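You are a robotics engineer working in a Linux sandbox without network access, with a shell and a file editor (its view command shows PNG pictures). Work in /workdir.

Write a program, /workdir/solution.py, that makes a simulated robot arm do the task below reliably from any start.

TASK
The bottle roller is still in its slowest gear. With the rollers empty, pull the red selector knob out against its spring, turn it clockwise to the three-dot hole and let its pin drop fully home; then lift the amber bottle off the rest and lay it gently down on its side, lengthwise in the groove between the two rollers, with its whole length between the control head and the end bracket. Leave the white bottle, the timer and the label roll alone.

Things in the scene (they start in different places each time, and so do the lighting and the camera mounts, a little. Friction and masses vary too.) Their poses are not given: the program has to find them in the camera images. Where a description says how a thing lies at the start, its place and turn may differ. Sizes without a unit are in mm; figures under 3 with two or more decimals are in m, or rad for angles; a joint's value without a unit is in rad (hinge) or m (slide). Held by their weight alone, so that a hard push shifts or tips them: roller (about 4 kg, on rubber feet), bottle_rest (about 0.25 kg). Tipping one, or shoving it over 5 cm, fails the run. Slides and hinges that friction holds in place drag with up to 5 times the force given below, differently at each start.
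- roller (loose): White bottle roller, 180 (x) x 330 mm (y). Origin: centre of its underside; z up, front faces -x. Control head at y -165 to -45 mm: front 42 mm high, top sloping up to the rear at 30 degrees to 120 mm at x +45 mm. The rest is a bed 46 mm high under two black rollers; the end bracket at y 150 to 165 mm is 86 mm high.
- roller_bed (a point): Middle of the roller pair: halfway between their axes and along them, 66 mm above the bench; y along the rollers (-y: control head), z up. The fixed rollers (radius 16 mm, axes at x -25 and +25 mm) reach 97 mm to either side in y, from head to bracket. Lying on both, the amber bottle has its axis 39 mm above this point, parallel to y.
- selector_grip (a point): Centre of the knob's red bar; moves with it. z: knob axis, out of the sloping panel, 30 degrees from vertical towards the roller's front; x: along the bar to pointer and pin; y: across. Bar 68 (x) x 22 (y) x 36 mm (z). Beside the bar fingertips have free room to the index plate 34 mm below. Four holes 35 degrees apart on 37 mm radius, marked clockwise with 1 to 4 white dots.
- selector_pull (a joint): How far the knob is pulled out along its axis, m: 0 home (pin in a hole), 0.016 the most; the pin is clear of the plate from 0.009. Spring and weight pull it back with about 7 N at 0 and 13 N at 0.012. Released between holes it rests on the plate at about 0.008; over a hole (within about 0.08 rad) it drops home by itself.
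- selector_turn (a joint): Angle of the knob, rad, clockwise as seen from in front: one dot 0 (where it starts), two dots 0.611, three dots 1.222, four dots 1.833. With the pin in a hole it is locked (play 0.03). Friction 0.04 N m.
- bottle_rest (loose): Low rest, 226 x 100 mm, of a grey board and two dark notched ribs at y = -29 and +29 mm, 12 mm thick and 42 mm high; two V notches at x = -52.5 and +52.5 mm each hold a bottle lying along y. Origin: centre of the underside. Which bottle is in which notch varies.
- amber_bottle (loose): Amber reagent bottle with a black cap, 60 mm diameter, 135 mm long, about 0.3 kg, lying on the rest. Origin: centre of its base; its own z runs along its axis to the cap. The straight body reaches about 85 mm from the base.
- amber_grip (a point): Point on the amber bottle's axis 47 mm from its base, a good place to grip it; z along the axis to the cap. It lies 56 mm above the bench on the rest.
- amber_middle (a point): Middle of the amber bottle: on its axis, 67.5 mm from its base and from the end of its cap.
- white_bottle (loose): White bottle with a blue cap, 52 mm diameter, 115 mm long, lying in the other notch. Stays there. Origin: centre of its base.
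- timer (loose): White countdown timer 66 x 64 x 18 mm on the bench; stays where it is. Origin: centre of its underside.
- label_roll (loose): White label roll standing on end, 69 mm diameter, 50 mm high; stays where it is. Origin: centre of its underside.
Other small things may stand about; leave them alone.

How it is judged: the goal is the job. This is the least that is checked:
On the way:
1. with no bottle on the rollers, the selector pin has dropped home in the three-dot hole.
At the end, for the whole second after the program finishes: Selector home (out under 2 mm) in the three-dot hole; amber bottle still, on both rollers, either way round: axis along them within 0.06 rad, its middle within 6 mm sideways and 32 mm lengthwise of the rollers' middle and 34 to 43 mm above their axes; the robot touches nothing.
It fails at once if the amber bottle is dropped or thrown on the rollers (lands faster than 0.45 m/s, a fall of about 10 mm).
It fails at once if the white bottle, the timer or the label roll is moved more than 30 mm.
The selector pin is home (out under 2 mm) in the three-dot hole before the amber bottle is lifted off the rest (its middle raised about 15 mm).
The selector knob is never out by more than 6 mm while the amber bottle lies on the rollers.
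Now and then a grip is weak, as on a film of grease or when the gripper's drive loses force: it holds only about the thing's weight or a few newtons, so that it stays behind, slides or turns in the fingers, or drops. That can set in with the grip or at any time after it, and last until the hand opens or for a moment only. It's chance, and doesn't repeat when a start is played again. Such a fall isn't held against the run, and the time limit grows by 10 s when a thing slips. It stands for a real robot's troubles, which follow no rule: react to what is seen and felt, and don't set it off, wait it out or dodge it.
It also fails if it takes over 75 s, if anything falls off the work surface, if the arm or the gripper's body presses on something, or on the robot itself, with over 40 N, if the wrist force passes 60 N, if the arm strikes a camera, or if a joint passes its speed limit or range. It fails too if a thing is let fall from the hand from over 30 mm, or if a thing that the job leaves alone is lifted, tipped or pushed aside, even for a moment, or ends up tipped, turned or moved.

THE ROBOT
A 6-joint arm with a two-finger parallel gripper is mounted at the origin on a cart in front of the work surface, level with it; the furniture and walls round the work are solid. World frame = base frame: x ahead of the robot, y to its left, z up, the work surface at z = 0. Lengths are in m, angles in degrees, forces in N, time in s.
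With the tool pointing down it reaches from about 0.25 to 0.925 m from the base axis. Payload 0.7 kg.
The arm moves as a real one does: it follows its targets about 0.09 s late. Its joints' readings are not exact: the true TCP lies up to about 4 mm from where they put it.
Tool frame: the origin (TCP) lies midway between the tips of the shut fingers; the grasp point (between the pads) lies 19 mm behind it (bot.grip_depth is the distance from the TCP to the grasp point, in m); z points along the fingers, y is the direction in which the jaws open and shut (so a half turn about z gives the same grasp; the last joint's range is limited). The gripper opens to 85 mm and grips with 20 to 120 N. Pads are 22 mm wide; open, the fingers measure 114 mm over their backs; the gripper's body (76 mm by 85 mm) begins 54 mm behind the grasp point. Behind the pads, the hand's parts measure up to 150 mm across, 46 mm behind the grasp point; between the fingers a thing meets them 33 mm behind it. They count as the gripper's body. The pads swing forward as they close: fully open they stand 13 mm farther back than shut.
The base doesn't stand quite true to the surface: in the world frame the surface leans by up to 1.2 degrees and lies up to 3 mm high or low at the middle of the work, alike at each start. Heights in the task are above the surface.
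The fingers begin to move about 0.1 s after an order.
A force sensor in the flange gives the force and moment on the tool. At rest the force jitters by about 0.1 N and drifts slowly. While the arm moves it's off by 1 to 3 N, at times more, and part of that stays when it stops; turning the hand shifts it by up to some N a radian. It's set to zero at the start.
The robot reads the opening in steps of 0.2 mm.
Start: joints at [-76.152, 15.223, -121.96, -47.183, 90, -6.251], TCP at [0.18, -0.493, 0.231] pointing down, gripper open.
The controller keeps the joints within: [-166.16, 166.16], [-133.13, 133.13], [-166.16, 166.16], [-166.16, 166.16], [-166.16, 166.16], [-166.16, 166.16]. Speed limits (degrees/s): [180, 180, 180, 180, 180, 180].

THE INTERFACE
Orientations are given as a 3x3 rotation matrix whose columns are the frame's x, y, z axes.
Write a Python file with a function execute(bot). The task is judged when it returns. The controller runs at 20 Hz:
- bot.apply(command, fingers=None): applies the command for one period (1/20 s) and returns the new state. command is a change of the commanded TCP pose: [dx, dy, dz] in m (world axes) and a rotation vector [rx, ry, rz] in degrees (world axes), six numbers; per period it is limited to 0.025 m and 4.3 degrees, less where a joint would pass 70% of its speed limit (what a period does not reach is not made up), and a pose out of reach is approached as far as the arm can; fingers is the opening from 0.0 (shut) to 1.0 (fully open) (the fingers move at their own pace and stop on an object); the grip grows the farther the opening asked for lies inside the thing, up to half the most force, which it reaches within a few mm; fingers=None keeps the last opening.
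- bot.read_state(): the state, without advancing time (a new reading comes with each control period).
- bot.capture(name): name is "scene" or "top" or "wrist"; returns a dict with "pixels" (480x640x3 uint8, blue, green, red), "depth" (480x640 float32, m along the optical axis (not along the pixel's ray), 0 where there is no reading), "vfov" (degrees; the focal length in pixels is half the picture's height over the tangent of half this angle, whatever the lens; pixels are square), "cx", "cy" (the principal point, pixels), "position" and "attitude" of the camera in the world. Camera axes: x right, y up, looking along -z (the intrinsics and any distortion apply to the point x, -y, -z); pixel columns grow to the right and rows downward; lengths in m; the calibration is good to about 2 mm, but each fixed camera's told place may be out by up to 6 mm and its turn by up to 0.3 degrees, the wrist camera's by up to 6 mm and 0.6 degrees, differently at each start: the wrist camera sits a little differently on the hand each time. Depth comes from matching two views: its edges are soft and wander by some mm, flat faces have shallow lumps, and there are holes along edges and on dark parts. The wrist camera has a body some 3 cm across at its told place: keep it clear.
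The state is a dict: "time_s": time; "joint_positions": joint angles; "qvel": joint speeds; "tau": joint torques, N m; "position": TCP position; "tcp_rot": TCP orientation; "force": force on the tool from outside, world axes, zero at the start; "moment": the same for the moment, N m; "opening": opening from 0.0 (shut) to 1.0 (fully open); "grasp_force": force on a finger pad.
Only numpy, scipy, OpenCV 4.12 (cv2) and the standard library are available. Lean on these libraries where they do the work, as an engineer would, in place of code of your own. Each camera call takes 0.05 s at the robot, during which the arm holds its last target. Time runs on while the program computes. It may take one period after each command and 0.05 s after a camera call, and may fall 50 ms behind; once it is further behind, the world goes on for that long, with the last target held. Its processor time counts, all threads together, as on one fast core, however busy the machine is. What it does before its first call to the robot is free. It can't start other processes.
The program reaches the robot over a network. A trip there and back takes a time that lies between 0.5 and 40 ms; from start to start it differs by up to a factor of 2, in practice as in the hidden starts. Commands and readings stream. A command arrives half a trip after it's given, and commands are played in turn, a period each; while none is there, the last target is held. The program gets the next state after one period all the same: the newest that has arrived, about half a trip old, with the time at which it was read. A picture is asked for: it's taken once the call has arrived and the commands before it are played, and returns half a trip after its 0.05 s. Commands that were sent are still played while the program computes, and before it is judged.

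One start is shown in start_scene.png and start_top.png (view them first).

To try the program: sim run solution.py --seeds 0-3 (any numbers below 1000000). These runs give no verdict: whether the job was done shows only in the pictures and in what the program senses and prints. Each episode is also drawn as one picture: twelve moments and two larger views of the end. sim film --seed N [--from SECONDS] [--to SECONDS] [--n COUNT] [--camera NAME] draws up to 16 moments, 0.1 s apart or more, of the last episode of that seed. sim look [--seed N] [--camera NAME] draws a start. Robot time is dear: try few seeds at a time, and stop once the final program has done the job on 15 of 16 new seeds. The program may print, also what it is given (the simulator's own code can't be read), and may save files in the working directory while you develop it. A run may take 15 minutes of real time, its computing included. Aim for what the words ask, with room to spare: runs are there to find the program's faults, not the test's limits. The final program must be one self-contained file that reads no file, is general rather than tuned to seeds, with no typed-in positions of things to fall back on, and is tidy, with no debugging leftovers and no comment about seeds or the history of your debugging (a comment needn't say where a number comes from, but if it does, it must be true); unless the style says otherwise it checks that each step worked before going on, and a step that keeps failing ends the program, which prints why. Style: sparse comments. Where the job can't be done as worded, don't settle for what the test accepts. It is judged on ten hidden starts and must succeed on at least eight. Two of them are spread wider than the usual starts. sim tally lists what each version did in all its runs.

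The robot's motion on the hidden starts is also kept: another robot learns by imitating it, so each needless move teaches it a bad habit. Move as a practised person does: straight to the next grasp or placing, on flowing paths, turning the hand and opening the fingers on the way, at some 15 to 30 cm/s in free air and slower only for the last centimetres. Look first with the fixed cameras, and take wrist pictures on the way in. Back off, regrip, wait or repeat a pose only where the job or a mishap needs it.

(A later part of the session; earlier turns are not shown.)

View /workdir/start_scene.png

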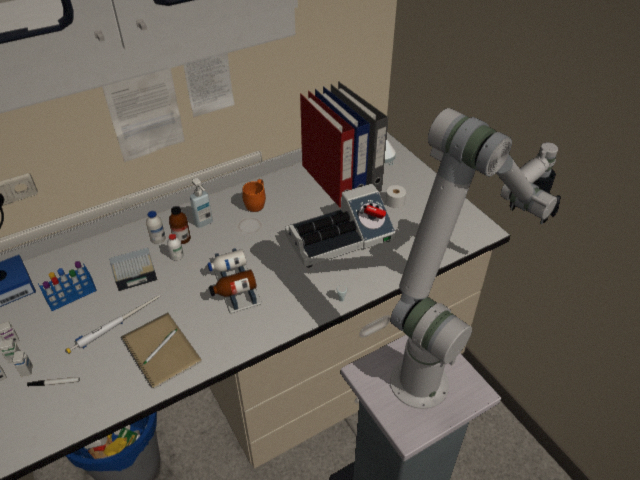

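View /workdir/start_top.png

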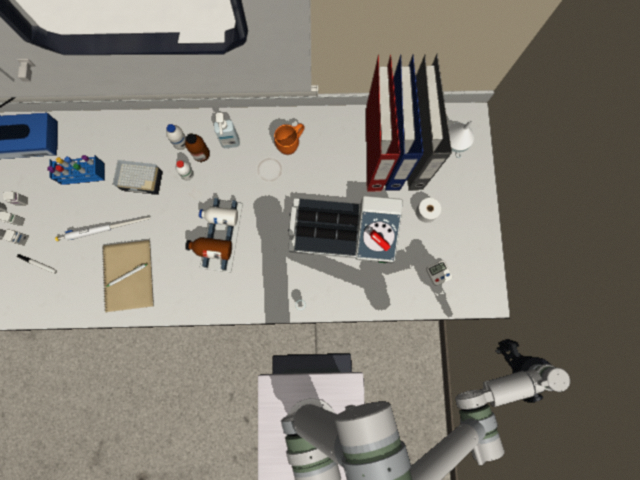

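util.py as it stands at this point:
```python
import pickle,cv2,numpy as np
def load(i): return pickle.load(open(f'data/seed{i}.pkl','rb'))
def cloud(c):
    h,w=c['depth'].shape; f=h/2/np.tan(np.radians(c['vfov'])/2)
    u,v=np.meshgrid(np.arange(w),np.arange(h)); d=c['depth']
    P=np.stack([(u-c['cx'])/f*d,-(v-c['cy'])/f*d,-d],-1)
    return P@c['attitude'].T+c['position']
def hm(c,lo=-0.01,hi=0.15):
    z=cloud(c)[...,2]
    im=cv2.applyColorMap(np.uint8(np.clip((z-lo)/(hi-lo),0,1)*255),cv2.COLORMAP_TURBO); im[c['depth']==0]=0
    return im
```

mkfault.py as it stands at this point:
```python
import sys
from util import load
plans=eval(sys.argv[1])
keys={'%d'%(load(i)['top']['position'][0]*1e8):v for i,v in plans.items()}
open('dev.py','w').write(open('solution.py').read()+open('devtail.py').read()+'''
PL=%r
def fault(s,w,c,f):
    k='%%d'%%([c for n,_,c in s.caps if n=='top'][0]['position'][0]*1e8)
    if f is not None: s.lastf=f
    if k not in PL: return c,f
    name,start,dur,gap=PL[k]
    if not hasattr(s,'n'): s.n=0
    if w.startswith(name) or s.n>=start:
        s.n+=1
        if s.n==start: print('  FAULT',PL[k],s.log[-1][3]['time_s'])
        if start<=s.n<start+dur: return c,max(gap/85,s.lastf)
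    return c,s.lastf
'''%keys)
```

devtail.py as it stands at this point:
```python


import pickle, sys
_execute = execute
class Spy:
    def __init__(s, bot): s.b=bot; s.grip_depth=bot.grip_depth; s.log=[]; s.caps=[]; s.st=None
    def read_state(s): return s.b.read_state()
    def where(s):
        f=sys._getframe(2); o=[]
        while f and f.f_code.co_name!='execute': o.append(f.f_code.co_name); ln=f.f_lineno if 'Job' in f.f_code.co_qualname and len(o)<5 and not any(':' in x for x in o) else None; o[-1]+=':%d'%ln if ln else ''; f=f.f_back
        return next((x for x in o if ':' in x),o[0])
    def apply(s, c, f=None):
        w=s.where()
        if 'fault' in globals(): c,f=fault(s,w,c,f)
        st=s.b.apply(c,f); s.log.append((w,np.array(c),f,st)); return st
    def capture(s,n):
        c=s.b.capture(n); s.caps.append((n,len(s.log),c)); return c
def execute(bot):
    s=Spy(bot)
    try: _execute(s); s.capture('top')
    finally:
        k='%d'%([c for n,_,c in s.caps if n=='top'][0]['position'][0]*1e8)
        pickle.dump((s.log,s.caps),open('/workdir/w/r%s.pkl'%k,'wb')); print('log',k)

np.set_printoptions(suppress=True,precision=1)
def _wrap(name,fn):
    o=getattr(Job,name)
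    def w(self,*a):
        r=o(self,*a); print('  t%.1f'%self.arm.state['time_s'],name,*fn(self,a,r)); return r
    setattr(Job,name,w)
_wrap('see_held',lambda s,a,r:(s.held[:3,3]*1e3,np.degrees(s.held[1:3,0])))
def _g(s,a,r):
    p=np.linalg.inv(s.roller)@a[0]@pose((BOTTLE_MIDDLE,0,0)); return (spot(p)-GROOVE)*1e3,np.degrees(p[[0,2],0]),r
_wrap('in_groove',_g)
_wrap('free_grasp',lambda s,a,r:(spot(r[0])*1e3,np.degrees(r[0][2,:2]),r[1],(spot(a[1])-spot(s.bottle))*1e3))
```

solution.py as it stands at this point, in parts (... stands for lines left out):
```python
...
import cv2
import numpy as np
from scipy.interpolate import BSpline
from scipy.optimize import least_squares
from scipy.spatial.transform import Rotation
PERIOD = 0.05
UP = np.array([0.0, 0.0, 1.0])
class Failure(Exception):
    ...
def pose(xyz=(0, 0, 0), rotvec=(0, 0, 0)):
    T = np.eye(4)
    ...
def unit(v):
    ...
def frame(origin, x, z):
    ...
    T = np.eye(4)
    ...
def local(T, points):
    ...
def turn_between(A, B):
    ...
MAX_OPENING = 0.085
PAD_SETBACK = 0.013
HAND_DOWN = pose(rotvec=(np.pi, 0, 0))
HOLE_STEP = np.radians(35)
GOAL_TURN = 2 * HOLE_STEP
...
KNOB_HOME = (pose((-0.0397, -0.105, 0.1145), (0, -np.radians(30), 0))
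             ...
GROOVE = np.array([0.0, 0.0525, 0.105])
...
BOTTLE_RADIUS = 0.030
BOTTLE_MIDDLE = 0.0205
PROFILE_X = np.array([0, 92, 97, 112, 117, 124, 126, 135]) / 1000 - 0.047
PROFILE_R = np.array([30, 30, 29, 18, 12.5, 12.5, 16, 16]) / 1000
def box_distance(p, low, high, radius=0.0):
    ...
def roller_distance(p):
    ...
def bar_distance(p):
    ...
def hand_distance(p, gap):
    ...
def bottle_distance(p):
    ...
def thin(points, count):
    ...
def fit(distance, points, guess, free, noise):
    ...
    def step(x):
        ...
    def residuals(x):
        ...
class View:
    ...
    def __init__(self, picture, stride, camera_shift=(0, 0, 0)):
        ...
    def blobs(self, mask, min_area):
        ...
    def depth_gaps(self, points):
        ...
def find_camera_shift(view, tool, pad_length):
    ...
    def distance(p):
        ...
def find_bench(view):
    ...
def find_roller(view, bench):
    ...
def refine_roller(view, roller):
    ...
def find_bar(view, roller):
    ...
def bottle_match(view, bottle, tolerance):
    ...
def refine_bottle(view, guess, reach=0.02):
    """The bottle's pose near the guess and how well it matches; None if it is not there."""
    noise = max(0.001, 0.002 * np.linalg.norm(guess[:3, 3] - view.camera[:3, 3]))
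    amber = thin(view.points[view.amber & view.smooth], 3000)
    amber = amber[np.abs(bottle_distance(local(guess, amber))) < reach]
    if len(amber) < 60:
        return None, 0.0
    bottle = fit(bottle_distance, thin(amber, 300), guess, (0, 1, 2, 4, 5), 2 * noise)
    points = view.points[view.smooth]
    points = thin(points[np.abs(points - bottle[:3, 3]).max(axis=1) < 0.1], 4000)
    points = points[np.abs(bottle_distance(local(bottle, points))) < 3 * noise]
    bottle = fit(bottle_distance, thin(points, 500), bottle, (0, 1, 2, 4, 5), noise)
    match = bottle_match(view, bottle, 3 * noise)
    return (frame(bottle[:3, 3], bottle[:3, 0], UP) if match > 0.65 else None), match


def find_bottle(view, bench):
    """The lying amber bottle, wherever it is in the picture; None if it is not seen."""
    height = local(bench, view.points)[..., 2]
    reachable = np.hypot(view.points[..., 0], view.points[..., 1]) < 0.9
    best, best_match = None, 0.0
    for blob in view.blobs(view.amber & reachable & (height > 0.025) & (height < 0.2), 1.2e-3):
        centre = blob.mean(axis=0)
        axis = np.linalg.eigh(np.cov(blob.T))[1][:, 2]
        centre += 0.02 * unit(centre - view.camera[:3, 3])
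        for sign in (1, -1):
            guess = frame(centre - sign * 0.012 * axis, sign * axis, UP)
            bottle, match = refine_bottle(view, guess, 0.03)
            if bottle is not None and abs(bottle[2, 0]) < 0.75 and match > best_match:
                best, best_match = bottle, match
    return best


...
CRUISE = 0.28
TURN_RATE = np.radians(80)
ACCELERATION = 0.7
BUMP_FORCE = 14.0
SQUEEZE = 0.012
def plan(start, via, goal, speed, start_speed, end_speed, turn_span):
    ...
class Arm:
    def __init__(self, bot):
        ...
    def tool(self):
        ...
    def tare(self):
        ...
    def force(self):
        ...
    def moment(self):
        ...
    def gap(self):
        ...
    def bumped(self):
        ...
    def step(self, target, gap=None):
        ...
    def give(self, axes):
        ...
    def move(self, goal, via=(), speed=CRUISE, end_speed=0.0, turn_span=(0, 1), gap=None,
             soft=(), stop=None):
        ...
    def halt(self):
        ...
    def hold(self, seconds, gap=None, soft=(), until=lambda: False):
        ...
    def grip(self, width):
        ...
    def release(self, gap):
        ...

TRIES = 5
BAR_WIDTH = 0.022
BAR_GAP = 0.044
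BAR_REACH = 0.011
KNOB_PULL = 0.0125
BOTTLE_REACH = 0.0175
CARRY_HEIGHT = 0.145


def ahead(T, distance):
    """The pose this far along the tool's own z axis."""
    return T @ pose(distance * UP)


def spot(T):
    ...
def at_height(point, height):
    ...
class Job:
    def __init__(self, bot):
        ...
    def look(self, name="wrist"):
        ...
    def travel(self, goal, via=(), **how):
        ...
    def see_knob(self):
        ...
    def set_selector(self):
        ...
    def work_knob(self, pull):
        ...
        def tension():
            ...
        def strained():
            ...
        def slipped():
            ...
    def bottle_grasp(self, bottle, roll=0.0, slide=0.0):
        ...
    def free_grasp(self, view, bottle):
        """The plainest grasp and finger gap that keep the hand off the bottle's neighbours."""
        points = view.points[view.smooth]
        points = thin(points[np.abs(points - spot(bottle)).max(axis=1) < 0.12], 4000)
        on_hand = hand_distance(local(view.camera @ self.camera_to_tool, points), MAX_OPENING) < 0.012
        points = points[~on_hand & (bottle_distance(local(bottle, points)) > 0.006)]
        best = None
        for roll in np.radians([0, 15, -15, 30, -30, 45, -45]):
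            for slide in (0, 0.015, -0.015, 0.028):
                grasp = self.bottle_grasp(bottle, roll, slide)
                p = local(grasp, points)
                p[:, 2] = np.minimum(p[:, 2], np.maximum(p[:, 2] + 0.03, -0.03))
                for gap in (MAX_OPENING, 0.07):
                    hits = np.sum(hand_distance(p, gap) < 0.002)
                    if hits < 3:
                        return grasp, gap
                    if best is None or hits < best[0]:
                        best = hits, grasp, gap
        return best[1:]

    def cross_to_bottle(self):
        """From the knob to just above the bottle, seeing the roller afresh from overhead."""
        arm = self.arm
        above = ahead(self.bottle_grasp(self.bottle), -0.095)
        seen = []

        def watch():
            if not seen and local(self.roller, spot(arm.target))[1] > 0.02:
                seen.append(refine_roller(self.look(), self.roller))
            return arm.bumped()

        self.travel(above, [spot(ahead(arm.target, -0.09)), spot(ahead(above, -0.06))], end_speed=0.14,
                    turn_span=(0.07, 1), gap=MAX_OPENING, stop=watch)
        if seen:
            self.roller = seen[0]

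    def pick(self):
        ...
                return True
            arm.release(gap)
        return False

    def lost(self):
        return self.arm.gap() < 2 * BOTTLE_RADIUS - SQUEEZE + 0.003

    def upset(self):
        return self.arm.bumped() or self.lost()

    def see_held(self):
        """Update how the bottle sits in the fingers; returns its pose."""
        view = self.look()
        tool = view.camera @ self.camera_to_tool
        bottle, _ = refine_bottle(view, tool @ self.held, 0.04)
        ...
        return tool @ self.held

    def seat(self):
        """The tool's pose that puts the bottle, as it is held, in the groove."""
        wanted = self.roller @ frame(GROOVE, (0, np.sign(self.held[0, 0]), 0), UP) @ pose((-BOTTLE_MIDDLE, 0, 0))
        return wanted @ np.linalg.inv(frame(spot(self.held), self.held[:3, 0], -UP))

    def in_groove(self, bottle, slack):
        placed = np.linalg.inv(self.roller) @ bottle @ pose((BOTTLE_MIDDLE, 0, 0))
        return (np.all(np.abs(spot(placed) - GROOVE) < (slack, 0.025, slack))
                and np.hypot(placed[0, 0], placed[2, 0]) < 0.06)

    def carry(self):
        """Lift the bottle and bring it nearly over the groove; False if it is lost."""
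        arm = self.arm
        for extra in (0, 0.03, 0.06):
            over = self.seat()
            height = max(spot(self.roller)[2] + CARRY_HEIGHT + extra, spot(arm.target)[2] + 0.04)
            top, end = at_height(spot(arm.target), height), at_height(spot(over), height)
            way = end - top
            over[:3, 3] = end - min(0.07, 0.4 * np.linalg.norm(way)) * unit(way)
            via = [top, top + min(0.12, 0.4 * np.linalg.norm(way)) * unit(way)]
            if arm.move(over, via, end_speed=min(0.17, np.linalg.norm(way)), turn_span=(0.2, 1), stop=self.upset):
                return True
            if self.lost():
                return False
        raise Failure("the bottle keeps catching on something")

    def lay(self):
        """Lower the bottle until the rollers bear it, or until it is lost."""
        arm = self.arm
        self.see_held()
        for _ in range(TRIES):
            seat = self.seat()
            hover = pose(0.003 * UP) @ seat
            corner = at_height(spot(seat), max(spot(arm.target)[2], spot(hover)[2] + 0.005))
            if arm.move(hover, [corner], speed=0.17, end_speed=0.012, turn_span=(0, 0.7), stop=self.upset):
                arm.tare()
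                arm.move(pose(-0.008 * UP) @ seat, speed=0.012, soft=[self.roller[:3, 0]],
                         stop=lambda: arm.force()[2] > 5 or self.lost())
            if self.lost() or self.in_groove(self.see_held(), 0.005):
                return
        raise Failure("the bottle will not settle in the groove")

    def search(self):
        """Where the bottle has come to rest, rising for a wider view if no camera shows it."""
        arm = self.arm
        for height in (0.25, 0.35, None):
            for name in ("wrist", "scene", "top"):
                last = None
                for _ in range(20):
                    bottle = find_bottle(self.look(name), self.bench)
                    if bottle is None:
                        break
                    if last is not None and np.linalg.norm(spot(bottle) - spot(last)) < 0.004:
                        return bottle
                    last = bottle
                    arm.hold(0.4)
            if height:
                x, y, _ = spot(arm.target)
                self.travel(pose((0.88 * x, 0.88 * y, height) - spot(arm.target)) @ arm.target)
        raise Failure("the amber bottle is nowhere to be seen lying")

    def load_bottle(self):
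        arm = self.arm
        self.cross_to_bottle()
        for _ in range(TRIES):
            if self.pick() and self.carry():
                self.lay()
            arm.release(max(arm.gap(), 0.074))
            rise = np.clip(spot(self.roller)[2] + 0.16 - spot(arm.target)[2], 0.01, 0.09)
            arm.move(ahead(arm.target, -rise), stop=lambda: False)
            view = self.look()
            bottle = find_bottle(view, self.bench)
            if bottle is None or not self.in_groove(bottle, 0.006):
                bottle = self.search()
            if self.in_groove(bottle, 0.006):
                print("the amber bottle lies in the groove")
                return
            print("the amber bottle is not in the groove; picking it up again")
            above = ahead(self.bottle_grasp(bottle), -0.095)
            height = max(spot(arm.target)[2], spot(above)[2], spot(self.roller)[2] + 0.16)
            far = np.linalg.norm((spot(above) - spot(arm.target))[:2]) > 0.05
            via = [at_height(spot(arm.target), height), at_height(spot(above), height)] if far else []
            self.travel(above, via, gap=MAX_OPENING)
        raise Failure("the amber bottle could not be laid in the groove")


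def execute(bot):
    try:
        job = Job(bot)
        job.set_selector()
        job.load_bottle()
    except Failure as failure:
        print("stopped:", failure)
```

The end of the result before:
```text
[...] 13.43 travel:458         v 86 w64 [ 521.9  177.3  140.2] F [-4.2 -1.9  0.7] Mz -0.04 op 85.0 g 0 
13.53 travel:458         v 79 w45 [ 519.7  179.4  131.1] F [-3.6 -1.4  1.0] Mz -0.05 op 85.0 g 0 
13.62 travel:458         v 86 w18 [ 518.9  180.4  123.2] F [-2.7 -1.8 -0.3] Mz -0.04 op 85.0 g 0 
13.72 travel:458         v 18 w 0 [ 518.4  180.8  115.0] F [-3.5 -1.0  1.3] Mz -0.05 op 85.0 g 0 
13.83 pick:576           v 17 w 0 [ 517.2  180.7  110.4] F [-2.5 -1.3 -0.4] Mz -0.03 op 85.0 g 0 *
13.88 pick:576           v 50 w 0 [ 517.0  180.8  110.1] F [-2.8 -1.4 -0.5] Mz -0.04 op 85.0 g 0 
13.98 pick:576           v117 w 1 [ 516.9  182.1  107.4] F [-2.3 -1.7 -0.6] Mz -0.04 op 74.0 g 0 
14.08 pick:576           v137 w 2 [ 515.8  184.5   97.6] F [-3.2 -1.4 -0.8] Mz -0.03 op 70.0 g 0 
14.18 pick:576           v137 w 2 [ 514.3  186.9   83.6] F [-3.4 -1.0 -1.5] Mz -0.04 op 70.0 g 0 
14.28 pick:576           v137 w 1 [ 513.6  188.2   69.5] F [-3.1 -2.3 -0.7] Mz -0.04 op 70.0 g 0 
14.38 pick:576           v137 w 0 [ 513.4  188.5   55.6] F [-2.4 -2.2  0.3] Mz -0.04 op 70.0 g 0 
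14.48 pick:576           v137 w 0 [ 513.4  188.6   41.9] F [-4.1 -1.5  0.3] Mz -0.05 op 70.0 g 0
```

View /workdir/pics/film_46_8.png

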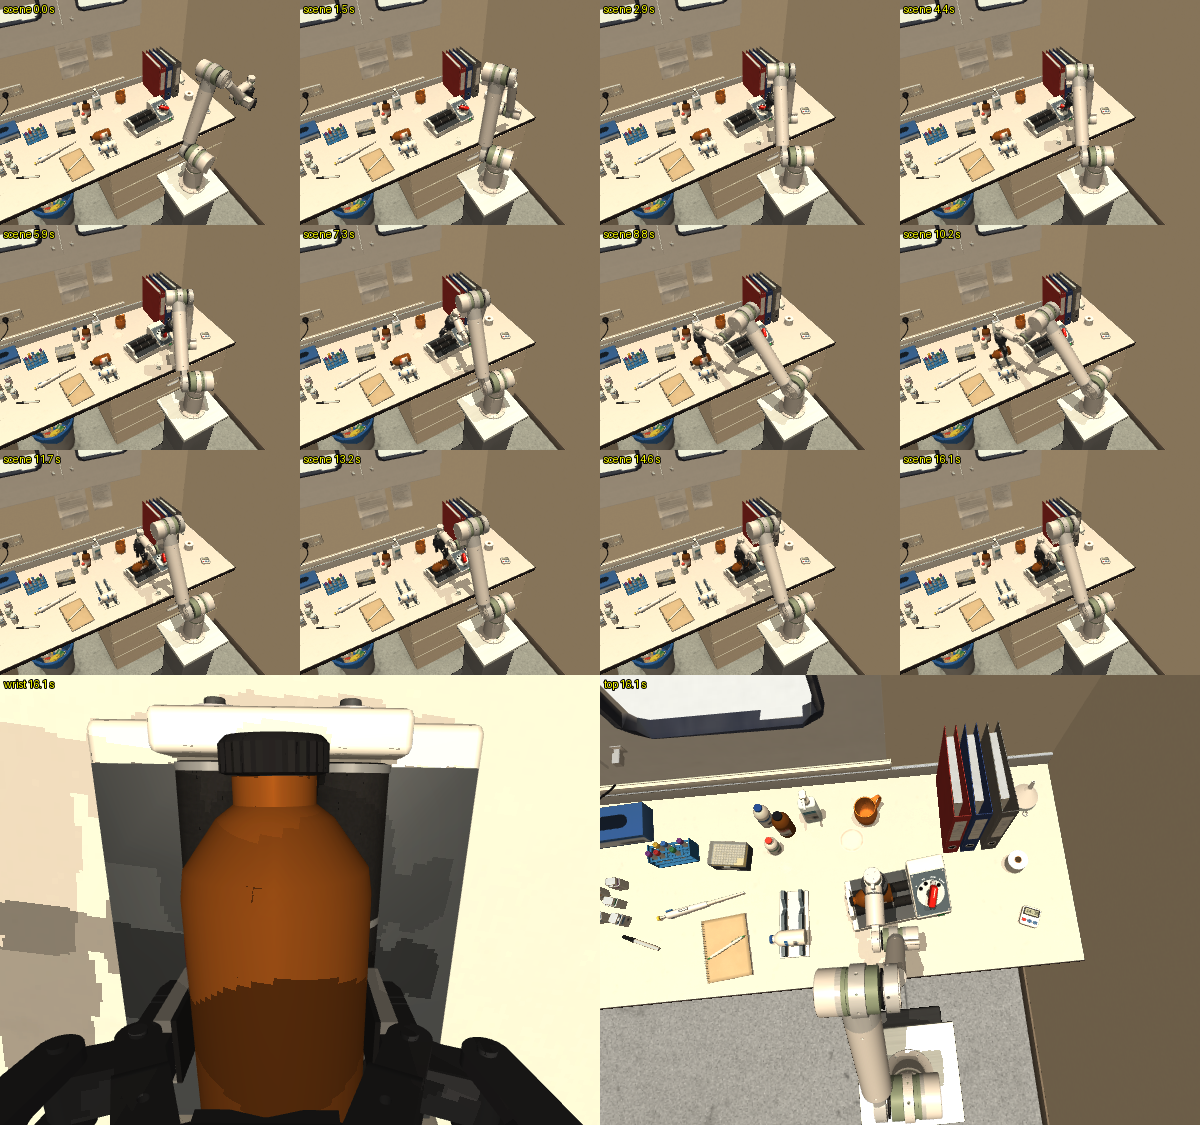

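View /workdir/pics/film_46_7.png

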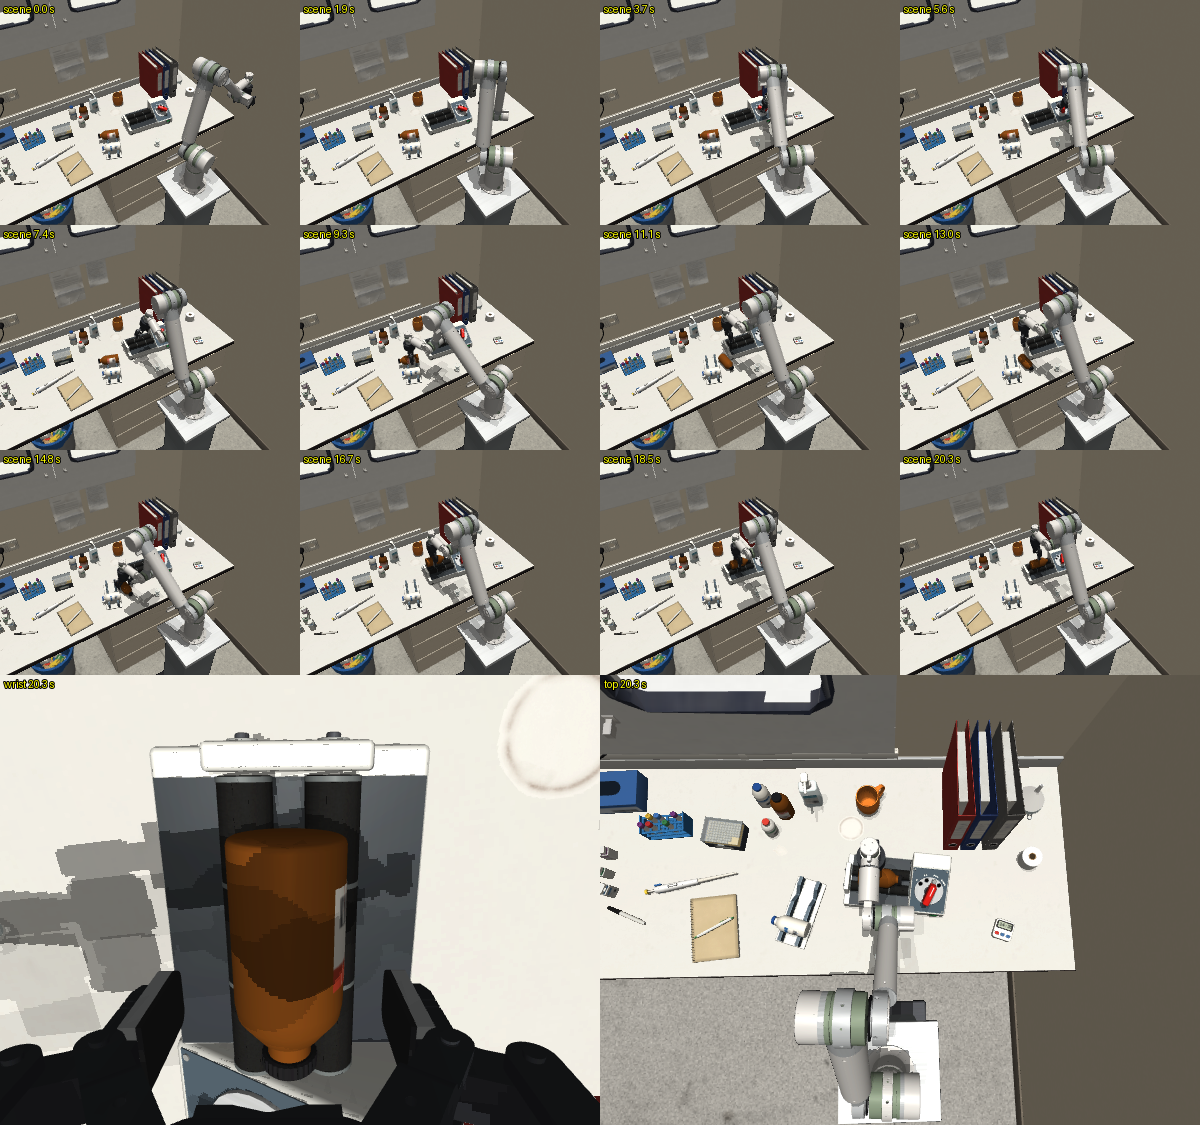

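```bash
cd /workdir; python3 - <<'E'
s=open('solution.py').read()
def rep(a,b):
    global s
    assert s.count(a)==1,a
    s=s.replace(a,b)
rep("                p[:, 2] = np.minimum(p[:, 2], np.maximum(p[:, 2] + 0.03, -0.03))\n","")
rep('''    def upset(self):
        return self.arm.bumped() or self.lost()
''','''    def load_guard(self):
        """A stop for a move with the bottle, which may start pressed against its support."""
        arm = self.arm
        start = spot(arm.target)

        def upset():
            if np.linalg.norm(spot(arm.target) - start) < 0.02:
                return self.lost() or np.linalg.norm(arm.force()) > 38
            return self.lost() or arm.bumped()

        return upset
''')
rep('''            if arm.move(over, via, end_speed=min(0.17, np.linalg.norm(way)), turn_span=(0.2, 1), stop=self.upset):
''','''            if arm.move(over, via, end_speed=min(0.17, np.linalg.norm(way)), turn_span=(0.2, 1),
                        stop=self.load_guard()):
''')
rep("turn_span=(0, 0.7), stop=self.upset):","turn_span=(0, 0.7), stop=self.load_guard()):")
rep('''        return (np.all(np.abs(spot(placed) - GROOVE) < (slack, 0.025, slack))
                and np.hypot(placed[0, 0], placed[2, 0]) < 0.06)
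''','''        side, along, up = spot(placed) - GROOVE
        return (abs(side) < 0.006 + slack and abs(along) < 0.025 and -0.008 - slack < up < 0.003 + slack
                and np.hypot(placed[0, 0], placed[2, 0]) < 0.05)
''')
rep("def in_groove(self, bottle, slack):","def in_groove(self, bottle, slack=0.0):")
rep("self.in_groove(self.see_held(), 0.005)","self.in_groove(self.see_held())")
a=s.index("    def load_bottle(self):");b=s.index("def execute")
s=s[:a]+'''    def laid_well(self):
        """Check the bottle against the rollers as one picture shows both."""
        view = self.look()
        bottle = find_bottle(view, self.bench)
        if bottle is None or not self.in_groove(bottle, slack=0.01):
            return False
        self.roller = refine_roller(view, self.roller)
        return self.in_groove(bottle)

    def go_above(self, bottle):
        here = spot(self.arm.target)
        above = ahead(self.bottle_grasp(bottle), -LOOK_DISTANCE)
        height = max(here[2], spot(above)[2], spot(self.roller)[2] + 0.17)
        far = np.linalg.norm((spot(above) - here)[:2]) > 0.05
        via = [at_height(here, height), at_height(spot(above), height)] if far else []
        self.travel(above, via, gap=MAX_OPENING)

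    def load_bottle(self):
        arm = self.arm
        self.cross_to_bottle()
        for _ in range(TRIES):
            if self.pick() and self.carry():
                self.lay()
            rise = max(spot(self.roller)[2] + 0.135 - spot(arm.target)[2], 0.005) if self.lost() else 0.075
            arm.release(max(arm.gap(), 0.074))
            arm.move(ahead(arm.target, -rise), stop=lambda: False)
            if self.laid_well():
                break
            bottle = self.search()
            if self.in_groove(bottle):
                break
            print("the amber bottle is not in the groove; picking it up again")
            self.go_above(bottle)
        else:
            raise Failure("the amber bottle could not be laid in the groove")
        print("the amber bottle lies in the groove")


'''+s[b:]
rep("above = ahead(self.bottle_grasp(self.bottle), -0.095)","above = ahead(self.bottle_grasp(self.bottle), -LOOK_DISTANCE)")
rep("CARRY_HEIGHT = 0.145\n","LOOK_DISTANCE = 0.095\nCARRY_HEIGHT = 0.145\n")
rep('''        axis = np.linalg.eigh(np.cov(blob.T))[1][:, 2]
        centre += 0.02 * unit(centre - view.camera[:3, 3])
        for sign in (1, -1):
            guess = frame(centre - sign * 0.012 * axis, sign * axis, UP)
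            bottle, match = refine_bottle(view, guess, 0.03)
''','''        centre += 0.02 * unit(centre - view.camera[:3, 3])
        spread, axes = np.linalg.eigh(np.cov(blob.T))
        starts = [(sign * axes[:, 2], 0.012) for sign in (1, -1)]
        if spread[2] < 2.5 * spread[1]:  # the label may leave only the shoulder amber
            starts += [(sign * axes[:, i], 0.04) for i in (1, 2) for sign in (1, -1)]
        for axis, back in starts:
            bottle, match = refine_bottle(view, frame(centre - back * axis, axis, UP), 0.03)
''')
open('solution.py','w').write(s)
E
cat > t2.py <<'E'
from solution import *
import solution
from util import load
import time,glob,pickle
np.set_printoptions(suppress=True,linewidth=200,precision=1)
def label_up(v,B):
    p=local(B,v.points);v.amber&=~((p[...,0]>-.03)&(p[...,0]<.025)&(abs(p[...,1])<.026)&(abs(p[...,2])<.05))
def cmp(a,b): return 'none' if b is None else '%.0fmm/%.0fdeg'%(np.linalg.norm(spot(a)-spot(b))*1e3,np.degrees(np.arccos(min(1,a[:3,0]@b[:3,0]))))
for i in range(24):
  o=[]
  for cam in('top','scene'):
    v=View(load(i)[cam],1);b=find_bench(v);t=time.process_time();B=find_bottle(v,b);t=time.process_time()-t
    if B is None: o.append('MISS');continue
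    label_up(v,B);o+=[np.round(spot(B)*1e3),round(B[1,0],1),cmp(B,find_bottle(v,b)),'%.2f'%t]
    v.amber&=np.linalg.norm(v.points-spot(B),axis=2)>.12;o.append('FALSE' if find_bottle(v,b) is not None else '')
  print(i,*o)
for f in sorted(glob.glob('w/r*')):
    log,caps=pickle.load(open(f,'rb'));b=find_bench(View(caps[1][2],1));v=View(caps[5][2],2);t=time.process_time();B=find_bottle(v,b);t=time.process_time()-t
    if B is None: print(f,'-');continue
    label_up(v,B);print(f,cmp(B,find_bottle(v,b)),'%.3f'%t)
E
OMP_NUM_THREADS=1 python3 t2.py
```

```text
0 [537. 337.  63.] 1.0 0mm/0deg 0.19  [524. 337.  59.] 1.0 2mm/2deg 0.17 
1 [414. 220.  55.] 1.0 1mm/0deg 0.20  [423. 214.  56.] 1.0 0mm/0deg 0.18 
2 [534. 274.  61.] 0.8 0mm/0deg 0.20  [527. 282.  56.] 0.8 none 0.19 
3 [623. 183.  57.] 1.0 1mm/2deg 0.17  [623. 190.  60.] 1.0 1mm/1deg 0.16 
4 [584. 295.  59.] 0.9 1mm/1deg 0.18  [584. 305.  59.] 0.8 none 0.18 
5 [437. 260.  58.] 0.9 1mm/1deg 0.18  [441. 260.  64.] 0.9 0mm/0deg 0.17 
6 [620. 266.  59.] 1.0 1mm/0deg 0.18  [621. 266.  67.] 1.0 58mm/152deg 0.16 
7 [555. 265.  62.] 0.9 0mm/0deg 0.18  [549. 265.  53.] 0.9 2mm/1deg 0.08 
8 [569. 332.  63.] 1.0 0mm/0deg 0.17  [583. 336.  65.] 1.0 0mm/0deg 0.16 
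9 [608. 210.  55.] 0.9 0mm/0deg 0.18  [603. 218.  58.] 0.9 2mm/6deg 0.15 
10 [603. 270.  53.] 1.0 1mm/1deg 0.17  [606. 259.  60.] 1.0 1mm/2deg 0.15 FALSE
11 [441. 320.  56.] 0.8 0mm/0deg 0.17  [442. 321.  53.] 0.8 1mm/1deg 0.15 
12 [588. 260.  58.] 0.9 0mm/0deg 0.18  [594. 255.  69.] 0.9 0mm/0deg 0.16 
13 [393. 360.  67.] 1.0 0mm/0deg 0.19  [386. 353.  68.] 1.0 0mm/0deg 0.18 
14 [600. 259.  66.] 0.7 0mm/0deg 0.20  [610. 264.  59.] 0.7 4mm/11deg 0.18 
15 [602. 241.  58.] 1.0 1mm/1deg 0.21  [604. 227.  49.] 1.0 2mm/4deg 0.16 
16 [559. 334.  61.] 0.9 0mm/0deg 0.18  [571. 340.  54.] 0.9 none 0.17 
17 [490. 294.  57.] 0.9 0mm/0deg 0.18  [496. 299.  61.] 1.0 3mm/1deg 0.17 
18 [514. 344.  54.] 1.0 2mm/1deg 0.18  [511. 333.  58.] 1.0 3mm/4deg 0.18 
19 [555. 259.  55.] 1.0 0mm/0deg 0.20  [547. 248.  56.] 1.0 3mm/4deg 0.17 
20 [417. 376.  67.] 1.0 0mm/0deg 0.20  [420. 375.  64.] 1.0 0mm/0deg 0.16 
21 [607. 316.  69.] 0.9 2mm/2deg 0.17  [601. 320.  68.] 0.9 none 0.16 
22 [489. 337.  66.] 1.0 1mm/1deg 0.18  [482. 342.  57.] 1.0 9mm/15deg 0.16 
23 [532. 375.  57.] 1.0 2mm/2deg 0.19  [528. 372.  62.] 1.0 48mm/160deg 0.17 
w/r27181559.pkl 0mm/0deg 0.024
w/r27308080.pkl 0mm/0deg 0.022
w/r27421689.pkl -
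w/r28199767.pkl 0mm/0deg 0.022
w/r28388173.pkl -
w/r29758225.pkl 0mm/0deg 0.021
w/r29781038.pkl 0mm/0deg 0.022
w/r29889915.pkl 0mm/0deg 0.021
w/r29912717.pkl -
w/r29976906.pkl 0mm/0deg 0.023
```

```bash
cd /workdir; cat > t3.py <<'E'
from solution import *
from util import load
for i in range(24):
    v=View(load(i)['scene'],1);b=find_bench(v);B=find_bottle(v,b);m=bottle_match(v,B,.012)
    v.amber&=np.linalg.norm(v.points-spot(B),axis=2)>.12;F=find_bottle(v,b)
    if F is not None: print(i,F[:3,[0,3]].T.round(2),bottle_match(v,F,.012),m)
E
python3 t3.py
```

```text
10 [[-0.83 -0.    0.56]
 [ 0.91  0.06  0.03]] 0.6503496503496503 0.8488372093023255
```

```bash
cd /workdir; sed -i 's/match > 0.65 else/match > 0.72 else/; s/for name in ("wrist", "scene", "top")/for name in ("wrist", "top", "scene")/' solution.py
python3 - <<'E'
from solution import *
from util import load
for cam in('top','scene'):
  o=[]
  for i in range(24):
    v=View(load(i)[cam],1);B=find_bottle(v,find_bench(v));o.append(0 if B is None else refine_bottle(v,B)[1])
  print(cam,np.round(sorted(o)[:5],2))
E
python3 mkfault.py "{8:('carry',26,4,64),10:('carry',20,4,64),11:('carry',12,3,60.2),12:('work_knob',26,2,23.5),13:('carry',22,4,64),14:('carry',10,30,59.6)}"; sim run dev.py --seeds 8,10,11,12,13,14
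```

```text
top [0.83 0.83 0.83 0.84 0.85]
scene [0.   0.77 0.78 0.79 0.8 ]
seed 8: stopped at 12.16 s: the program stopped with an error, or used up its computing time (12.16 s, 0.24 s of it while the program computed)
  peaks (forces smoothed over 0.04 s; joint_speed as a share of its limit): {'wrist_N': 19.86, 'joint_speed': 0.34}
  printed:
    Traceback (most recent call last):
      File "/workdir/dev.py", line 737, in execute
        try: _execute(s); s.capture('top')
             ~~~~~~~~^^^
      File "/workdir/dev.py", line 715, in execute
        job.load_bottle()
        ~~~~~~~~~~~~~~~^^
      File "/workdir/dev.py", line 699, in load_bottle
        if self.laid_well():
           ~~~~~~~~~~~~~~^^
      File "/workdir/dev.py", line 677, in laid_well
        if bottle is None or not self.in_groove(bottle, slack=0.01):
                                 ~~~~~~~~~~~~~~^^^^^^^^^^^^^^^^^^^^
    TypeError: _wrap.<locals>.w() got an unexpected keyword argument 'slack'
    selector turned 1.21 rad, out -0.2 mm
      t8.5 free_grasp [568.1 332.4  42.3] [ 0.5 -0.4] 0.085 [-1.3  0.6 -3. ]
      FAULT ('carry', 26, 4, 64) 11.0167
      t11.2 see_held [  0.    0.  -17.5] [-0.  0.]
    log 27308080
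seed 10: stopped at 22.02 s: the program stopped with an error, or used up its computing time (22.02 s, 1.28 s of it while the program computed)
  peaks (forces smoothed over 0.04 s; joint_speed as a share of its limit): {'wrist_N': 15.06, 'joint_speed': 0.33}
  printed:
    Traceback (most recent call last):
      File "/workdir/dev.py", line 737, in execute
        try: _execute(s); s.capture('top')
             ~~~~~~~~^^^
      File "/workdir/dev.py", line 715, in execute
        job.load_bottle()
        ~~~~~~~~~~~~~~~^^
      File "/workdir/dev.py", line 699, in load_bottle
        if self.laid_well():
           ~~~~~~~~~~~~~~^^
      File "/workdir/dev.py", line 677, in laid_well
        if bottle is None or not self.in_groove(bottle, slack=0.01):
                                 ~~~~~~~~~~~~~~^^^^^^^^^^^^^^^^^^^^
    TypeError: _wrap.<locals>.w() got an unexpected keyword argument 'slack'
    selector turned 1.21 rad, out -0.4 mm
      t8.6 free_grasp [599.9 261.8  35.4] [0.6 0. ] 0.085 [-3.6 -7.6  0.2]
      FAULT ('carry', 20, 4, 64) 10.8417
      t15.2 in_groove [175.3 221.9 -80.8] [ 7.2 -4.6] False
    the amber bottle is not in the groove; picking it up again
      t16.8 free_grasp [824.4 142.7   6.4] [-0.1 -0.5] 0.085 [ 213.9 -153.6  -28.6]
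      t19.6 see_held [-27.8  -0.2 -18.3] [0.  0.5]
      t21.0 see_held [-27.8  -0.2 -18.4] [0.  0.6]
      t21.0 in_groove [ 0.5 -0.2 -0.2] [0. 0.] True
    log 28683225
seed 11: stopped at 11.20 s: the program stopped with an error, or used up its computing time (11.2 s, 0.25 s of it while the program computed)
  peaks (forces smoothed over 0.04 s; joint_speed as a share of its limit): {'wrist_N': 19.71, 'joint_speed': 0.34}
  printed:
    Traceback (most recent call last):
      File "/workdir/dev.py", line 737, in execute
        try: _execute(s); s.capture('top')
             ~~~~~~~~^^^
      File "/workdir/dev.py", line 715, in execute
        job.load_bottle()
        ~~~~~~~~~~~~~~~^^
      File "/workdir/dev.py", line 699, in load_bottle
        if self.laid_well():
           ~~~~~~~~~~~~~~^^
      File "/workdir/dev.py", line 677, in laid_well
        if bottle is None or not self.in_groove(bottle, slack=0.01):
                                 ~~~~~~~~~~~~~~^^^^^^^^^^^^^^^^^^^^
    TypeError: _wrap.<locals>.w() got an unexpected keyword argument 'slack'
    selector turned 1.21 rad, out -0.6 mm
      t8.5 free_grasp [446.1 320.   37.8] [ 0.4 -0.7] 0.085 [ 5.6  0.1 -0.3]
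      FAULT ('carry', 12, 3, 60.2) 10.2833
    log 27510745
seed 12: stopped at 15.09 s: the program stopped with an error, or used up its computing time (15.09 s, 0.25 s of it while the program computed)
  peaks (forces smoothed over 0.04 s; joint_speed as a share of its limit): {'wrist_N': 17.91, 'joint_speed': 0.38}
  printed:
    Traceback (most recent call last):
      File "/workdir/dev.py", line 737, in execute
        try: _execute(s); s.capture('top')
             ~~~~~~~~^^^
      File "/workdir/dev.py", line 715, in execute
        job.load_bottle()
        ~~~~~~~~~~~~~~~^^
      File "/workdir/dev.py", line 699, in load_bottle
        if self.laid_well():
           ~~~~~~~~~~~~~~^^
      File "/workdir/dev.py", line 677, in laid_well
        if bottle is None or not self.in_groove(bottle, slack=0.01):
                                 ~~~~~~~~~~~~~~^^^^^^^^^^^^^^^^^^^^
    TypeError: _wrap.<locals>.w() got an unexpected keyword argument 'slack'
      FAULT ('work_knob', 26, 2, 23.5) 4.7417
    selector turned 0.60 rad, out -0.4 mm
    selector turned 1.20 rad, out -0.4 mm
      t10.1 free_grasp [585.2 258.3  40.9] [ 0.5 -0.7] 0.085 [-3.9 -1.7  2. ]
      t12.6 see_held [  0.7   0.  -17.6] [-0.2  0.1]
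      t14.1 see_held [  0.7  -0.2 -17.8] [0.1 0.5]
      t14.1 in_groove [ 0.5 -0.8 -1. ] [ 0.4 -0.3] True
    log 27880950
seed 13: stopped at 12.18 s: the program stopped with an error, or used up its computing time (12.18 s, 0.23 s of it while the program computed)
  peaks (forces smoothed over 0.04 s; joint_speed as a share of its limit): {'wrist_N': 14.85, 'joint_speed': 0.34}
  printed:
    Traceback (most recent call last):
      File "/workdir/dev.py", line 737, in execute
        try: _execute(s); s.capture('top')
             ~~~~~~~~^^^
      File "/workdir/dev.py", line 715, in execute
        job.load_bottle()
        ~~~~~~~~~~~~~~~^^
      File "/workdir/dev.py", line 699, in load_bottle
        if self.laid_well():
           ~~~~~~~~~~~~~~^^
      File "/workdir/dev.py", line 677, in laid_well
        if bottle is None or not self.in_groove(bottle, slack=0.01):
                                 ~~~~~~~~~~~~~~^^^^^^^^^^^^^^^^^^^^
    TypeError: _wrap.<locals>.w() got an unexpected keyword argument 'slack'
    selector turned 1.22 rad, out -0.4 mm
      t8.8 free_grasp [386.3 359.1  42.6] [0.9 0.2] 0.085 [-6.  -0.1 -8.1]
      FAULT ('carry', 22, 4, 64) 11.1083
    log 29795635
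seed 14: stopped at 20.27 s: the program stopped with an error, or used up its computing time (20.27 s, 0.57 s of it while the program computed)
  peaks (forces smoothed over 0.04 s; joint_speed as a share of its limit): {'wrist_N': 18.12, 'joint_speed': 0.55}
  printed:
    Traceback (most recent call last):
      File "/workdir/dev.py", line 737, in execute
        try: _execute(s); s.capture('top')
             ~~~~~~~~^^^
      File "/workdir/dev.py", line 715, in execute
        job.load_bottle()
        ~~~~~~~~~~~~~~~^^
      File "/workdir/dev.py", line 699, in load_bottle
        if self.laid_well():
           ~~~~~~~~~~~~~~^^
      File "/workdir/dev.py", line 677, in laid_well
        if bottle is None or not self.in_groove(bottle, slack=0.01):
                                 ~~~~~~~~~~~~~~^^^^^^^^^^^^^^^^^^^^
    TypeError: _wrap.<locals>.w() got an unexpected keyword argument 'slack'
    selector turned 1.20 rad, out -0.5 mm
      t8.6 free_grasp [600.9 255.3  41.2] [ 0.5 -0.9] 0.085 [ 0.1 -5.6 -8.7]
      FAULT ('carry', 10, 30, 59.6) 10.35
      t11.2 see_held [  0.    0.  -17.5] [-0. -0.]
      t13.7 in_groove [-10.4 202.1 -67.1] [43.1  0.4] False
    the amber bottle is not in the groove; picking it up again
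      t15.2 free_grasp [523.5 176.2  16.9] [ 3.6 -0.9] 0.07 [-77.9 -85.4 -33. ]
      t17.7 see_held [ -0.3  -0.3 -14.1] [-0.3  5.7]
      t19.2 see_held [ -0.1  -0.3 -14.1] [-0.3  6. ]
      t19.2 in_groove [ 0.4 -0.1 -1.7] [-0.1 -0.2] True
    log 27393538
seed 8 drawn, picture: /workdir/pics/film_52_8.png
seed 10 drawn, picture: /workdir/pics/film_52_10.png
seed 11 drawn, picture: /workdir/pics/film_52_11.png
seed 12 drawn, picture: /workdir/pics/film_52_12.png
seed 13 drawn, picture: /workdir/pics/film_52_13.png
seed 14 drawn, picture: /workdir/pics/film_52_14.png
6 run
```

View /workdir/pics/film_52_10.png

```bash
cd /workdir; sed -i 's/def w(self,\*a):/def w(self,*a,**k):/; s/r=o(self,\*a);/r=o(self,*a,**k);/' devtail.py
python3 mkfault.py "{8:('carry',26,4,64),11:('carry',12,3,60.2),13:('carry',22,4,64)}"; sim run dev.py --seeds 8,11,13
```

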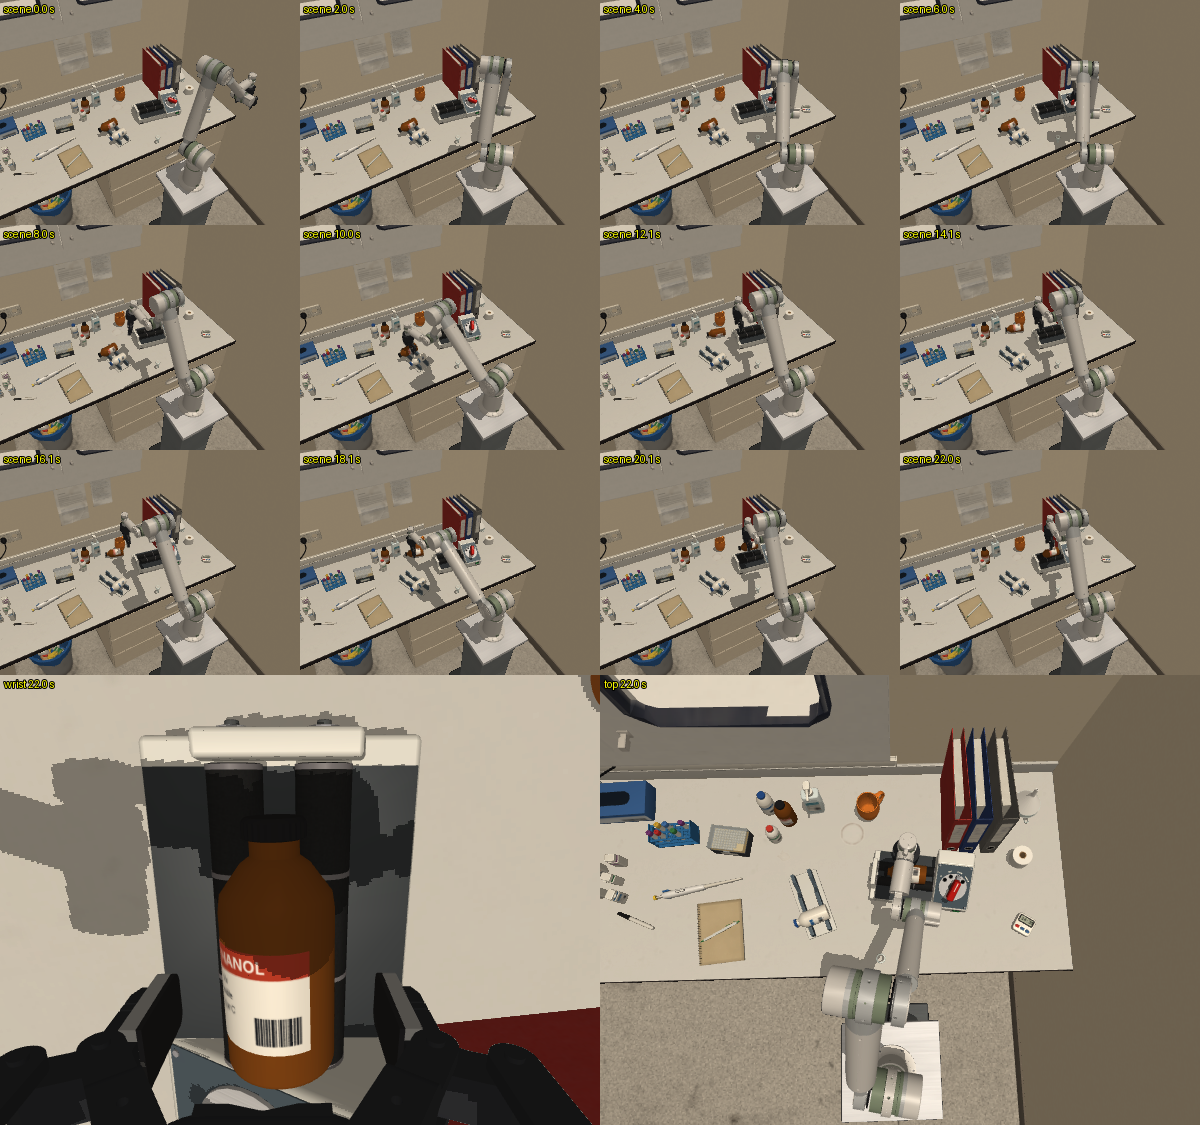

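```text
seed 8: ran (19.01 s, 0.24 s of it while the program computed)
  peaks (forces smoothed over 0.04 s; joint_speed as a share of its limit): {'wrist_N': 19.86, 'joint_speed': 0.34}
  printed:
    selector turned 1.21 rad, out -0.2 mm
      t8.5 free_grasp [568.1 332.4  42.3] [ 0.5 -0.4] 0.085 [-1.3  0.6 -3. ]
      FAULT ('carry', 26, 4, 64) 11.0167
      t11.2 see_held [  0.    0.  -17.5] [-0.  0.]
      t12.1 in_groove [-0.2 45.7 -1.9] [-0.5 -0.5] False
      t12.6 in_groove [-0.2 46.  -2. ] [-0.4 -0.6] False
    the amber bottle is not in the groove; picking it up again
      t13.1 free_grasp [562.6  56.5  86.9] [ 0.2 -0.3] 0.085 [  -6.8 -275.2   41.5]
      t15.2 see_held [  0.2   0.4 -17.1] [-0.1  0.3]
      t16.6 see_held [  0.2   0.3 -17.2] [-0.1  0.7]
      t16.6 in_groove [ 0.4 -0.6 -1.6] [-0.  -0.3] True
      t17.6 in_groove [ 0.2 -0.6 -2.1] [-0.5 -0.4] True
      t17.6 in_groove [ 0.3 -0.5 -2.3] [ 0.3 -0.3] True
    the amber bottle lies in the groove
    log 27308080
seed 11: ran (19.28 s, 0.25 s of it while the program computed)
  peaks (forces smoothed over 0.04 s; joint_speed as a share of its limit): {'wrist_N': 19.71, 'joint_speed': 0.42}
  printed:
    selector turned 1.21 rad, out -0.6 mm
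      t8.5 free_grasp [446.1 320.   37.8] [ 0.4 -0.7] 0.085 [ 5.6  0.1 -0.3]
      FAULT ('carry', 12, 3, 60.2) 10.2833
      t11.1 in_groove [-149.4  299.   -35. ] [25.9 -1.3] False
      t11.7 in_groove [-146.6  297.6  -35.2] [25.8 -1.4] False
    the amber bottle is not in the groove; picking it up again
      t12.3 free_grasp [474.4 269.9  55.1] [-1.4 28. ] 0.085 [ 27.2 -44.3  14.7]
      t15.5 see_held [ -0.3   0.1 -17.9] [-0.2  0.3]
      t16.9 see_held [ -0.2   0.  -17.9] [-0.2  0.4]
      t16.9 in_groove [ 0.7 -0.7 -0.6] [ 0.1 -0. ] True
      t17.9 in_groove [-1.6 -0.4 -2.8] [-0.2 -0.5] True
      t17.9 in_groove [-0.  -1.  -2.6] [ 0.7 -0.6] True
    the amber bottle lies in the groove
    log 27510745
seed 13: ran (18.66 s, 1.68 s of it while the program computed)
  peaks (forces smoothed over 0.04 s; joint_speed as a share of its limit): {'wrist_N': 14.93, 'joint_speed': 0.34}
  printed:
    selector turned 1.21 rad, out -0.3 mm
      t8.8 free_grasp [386.4 358.9  42.6] [1.  0.1] 0.085 [-6.  -0.4 -8.1]
      FAULT ('carry', 22, 4, 64) 11.1167
      t12.1 in_groove [-177.8  -31.9  -78.3] [-2.3 -0.6] False
    stopped: the amber bottle is nowhere to be seen lying
    log 29795635
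seed 8 drawn, picture: /workdir/pics/film_55_8.png
seed 11 drawn, picture: /workdir/pics/film_55_11.png
seed 13 drawn, picture: /workdir/pics/film_55_13.png
3 run
```

View /workdir/pics/film_55_13.png

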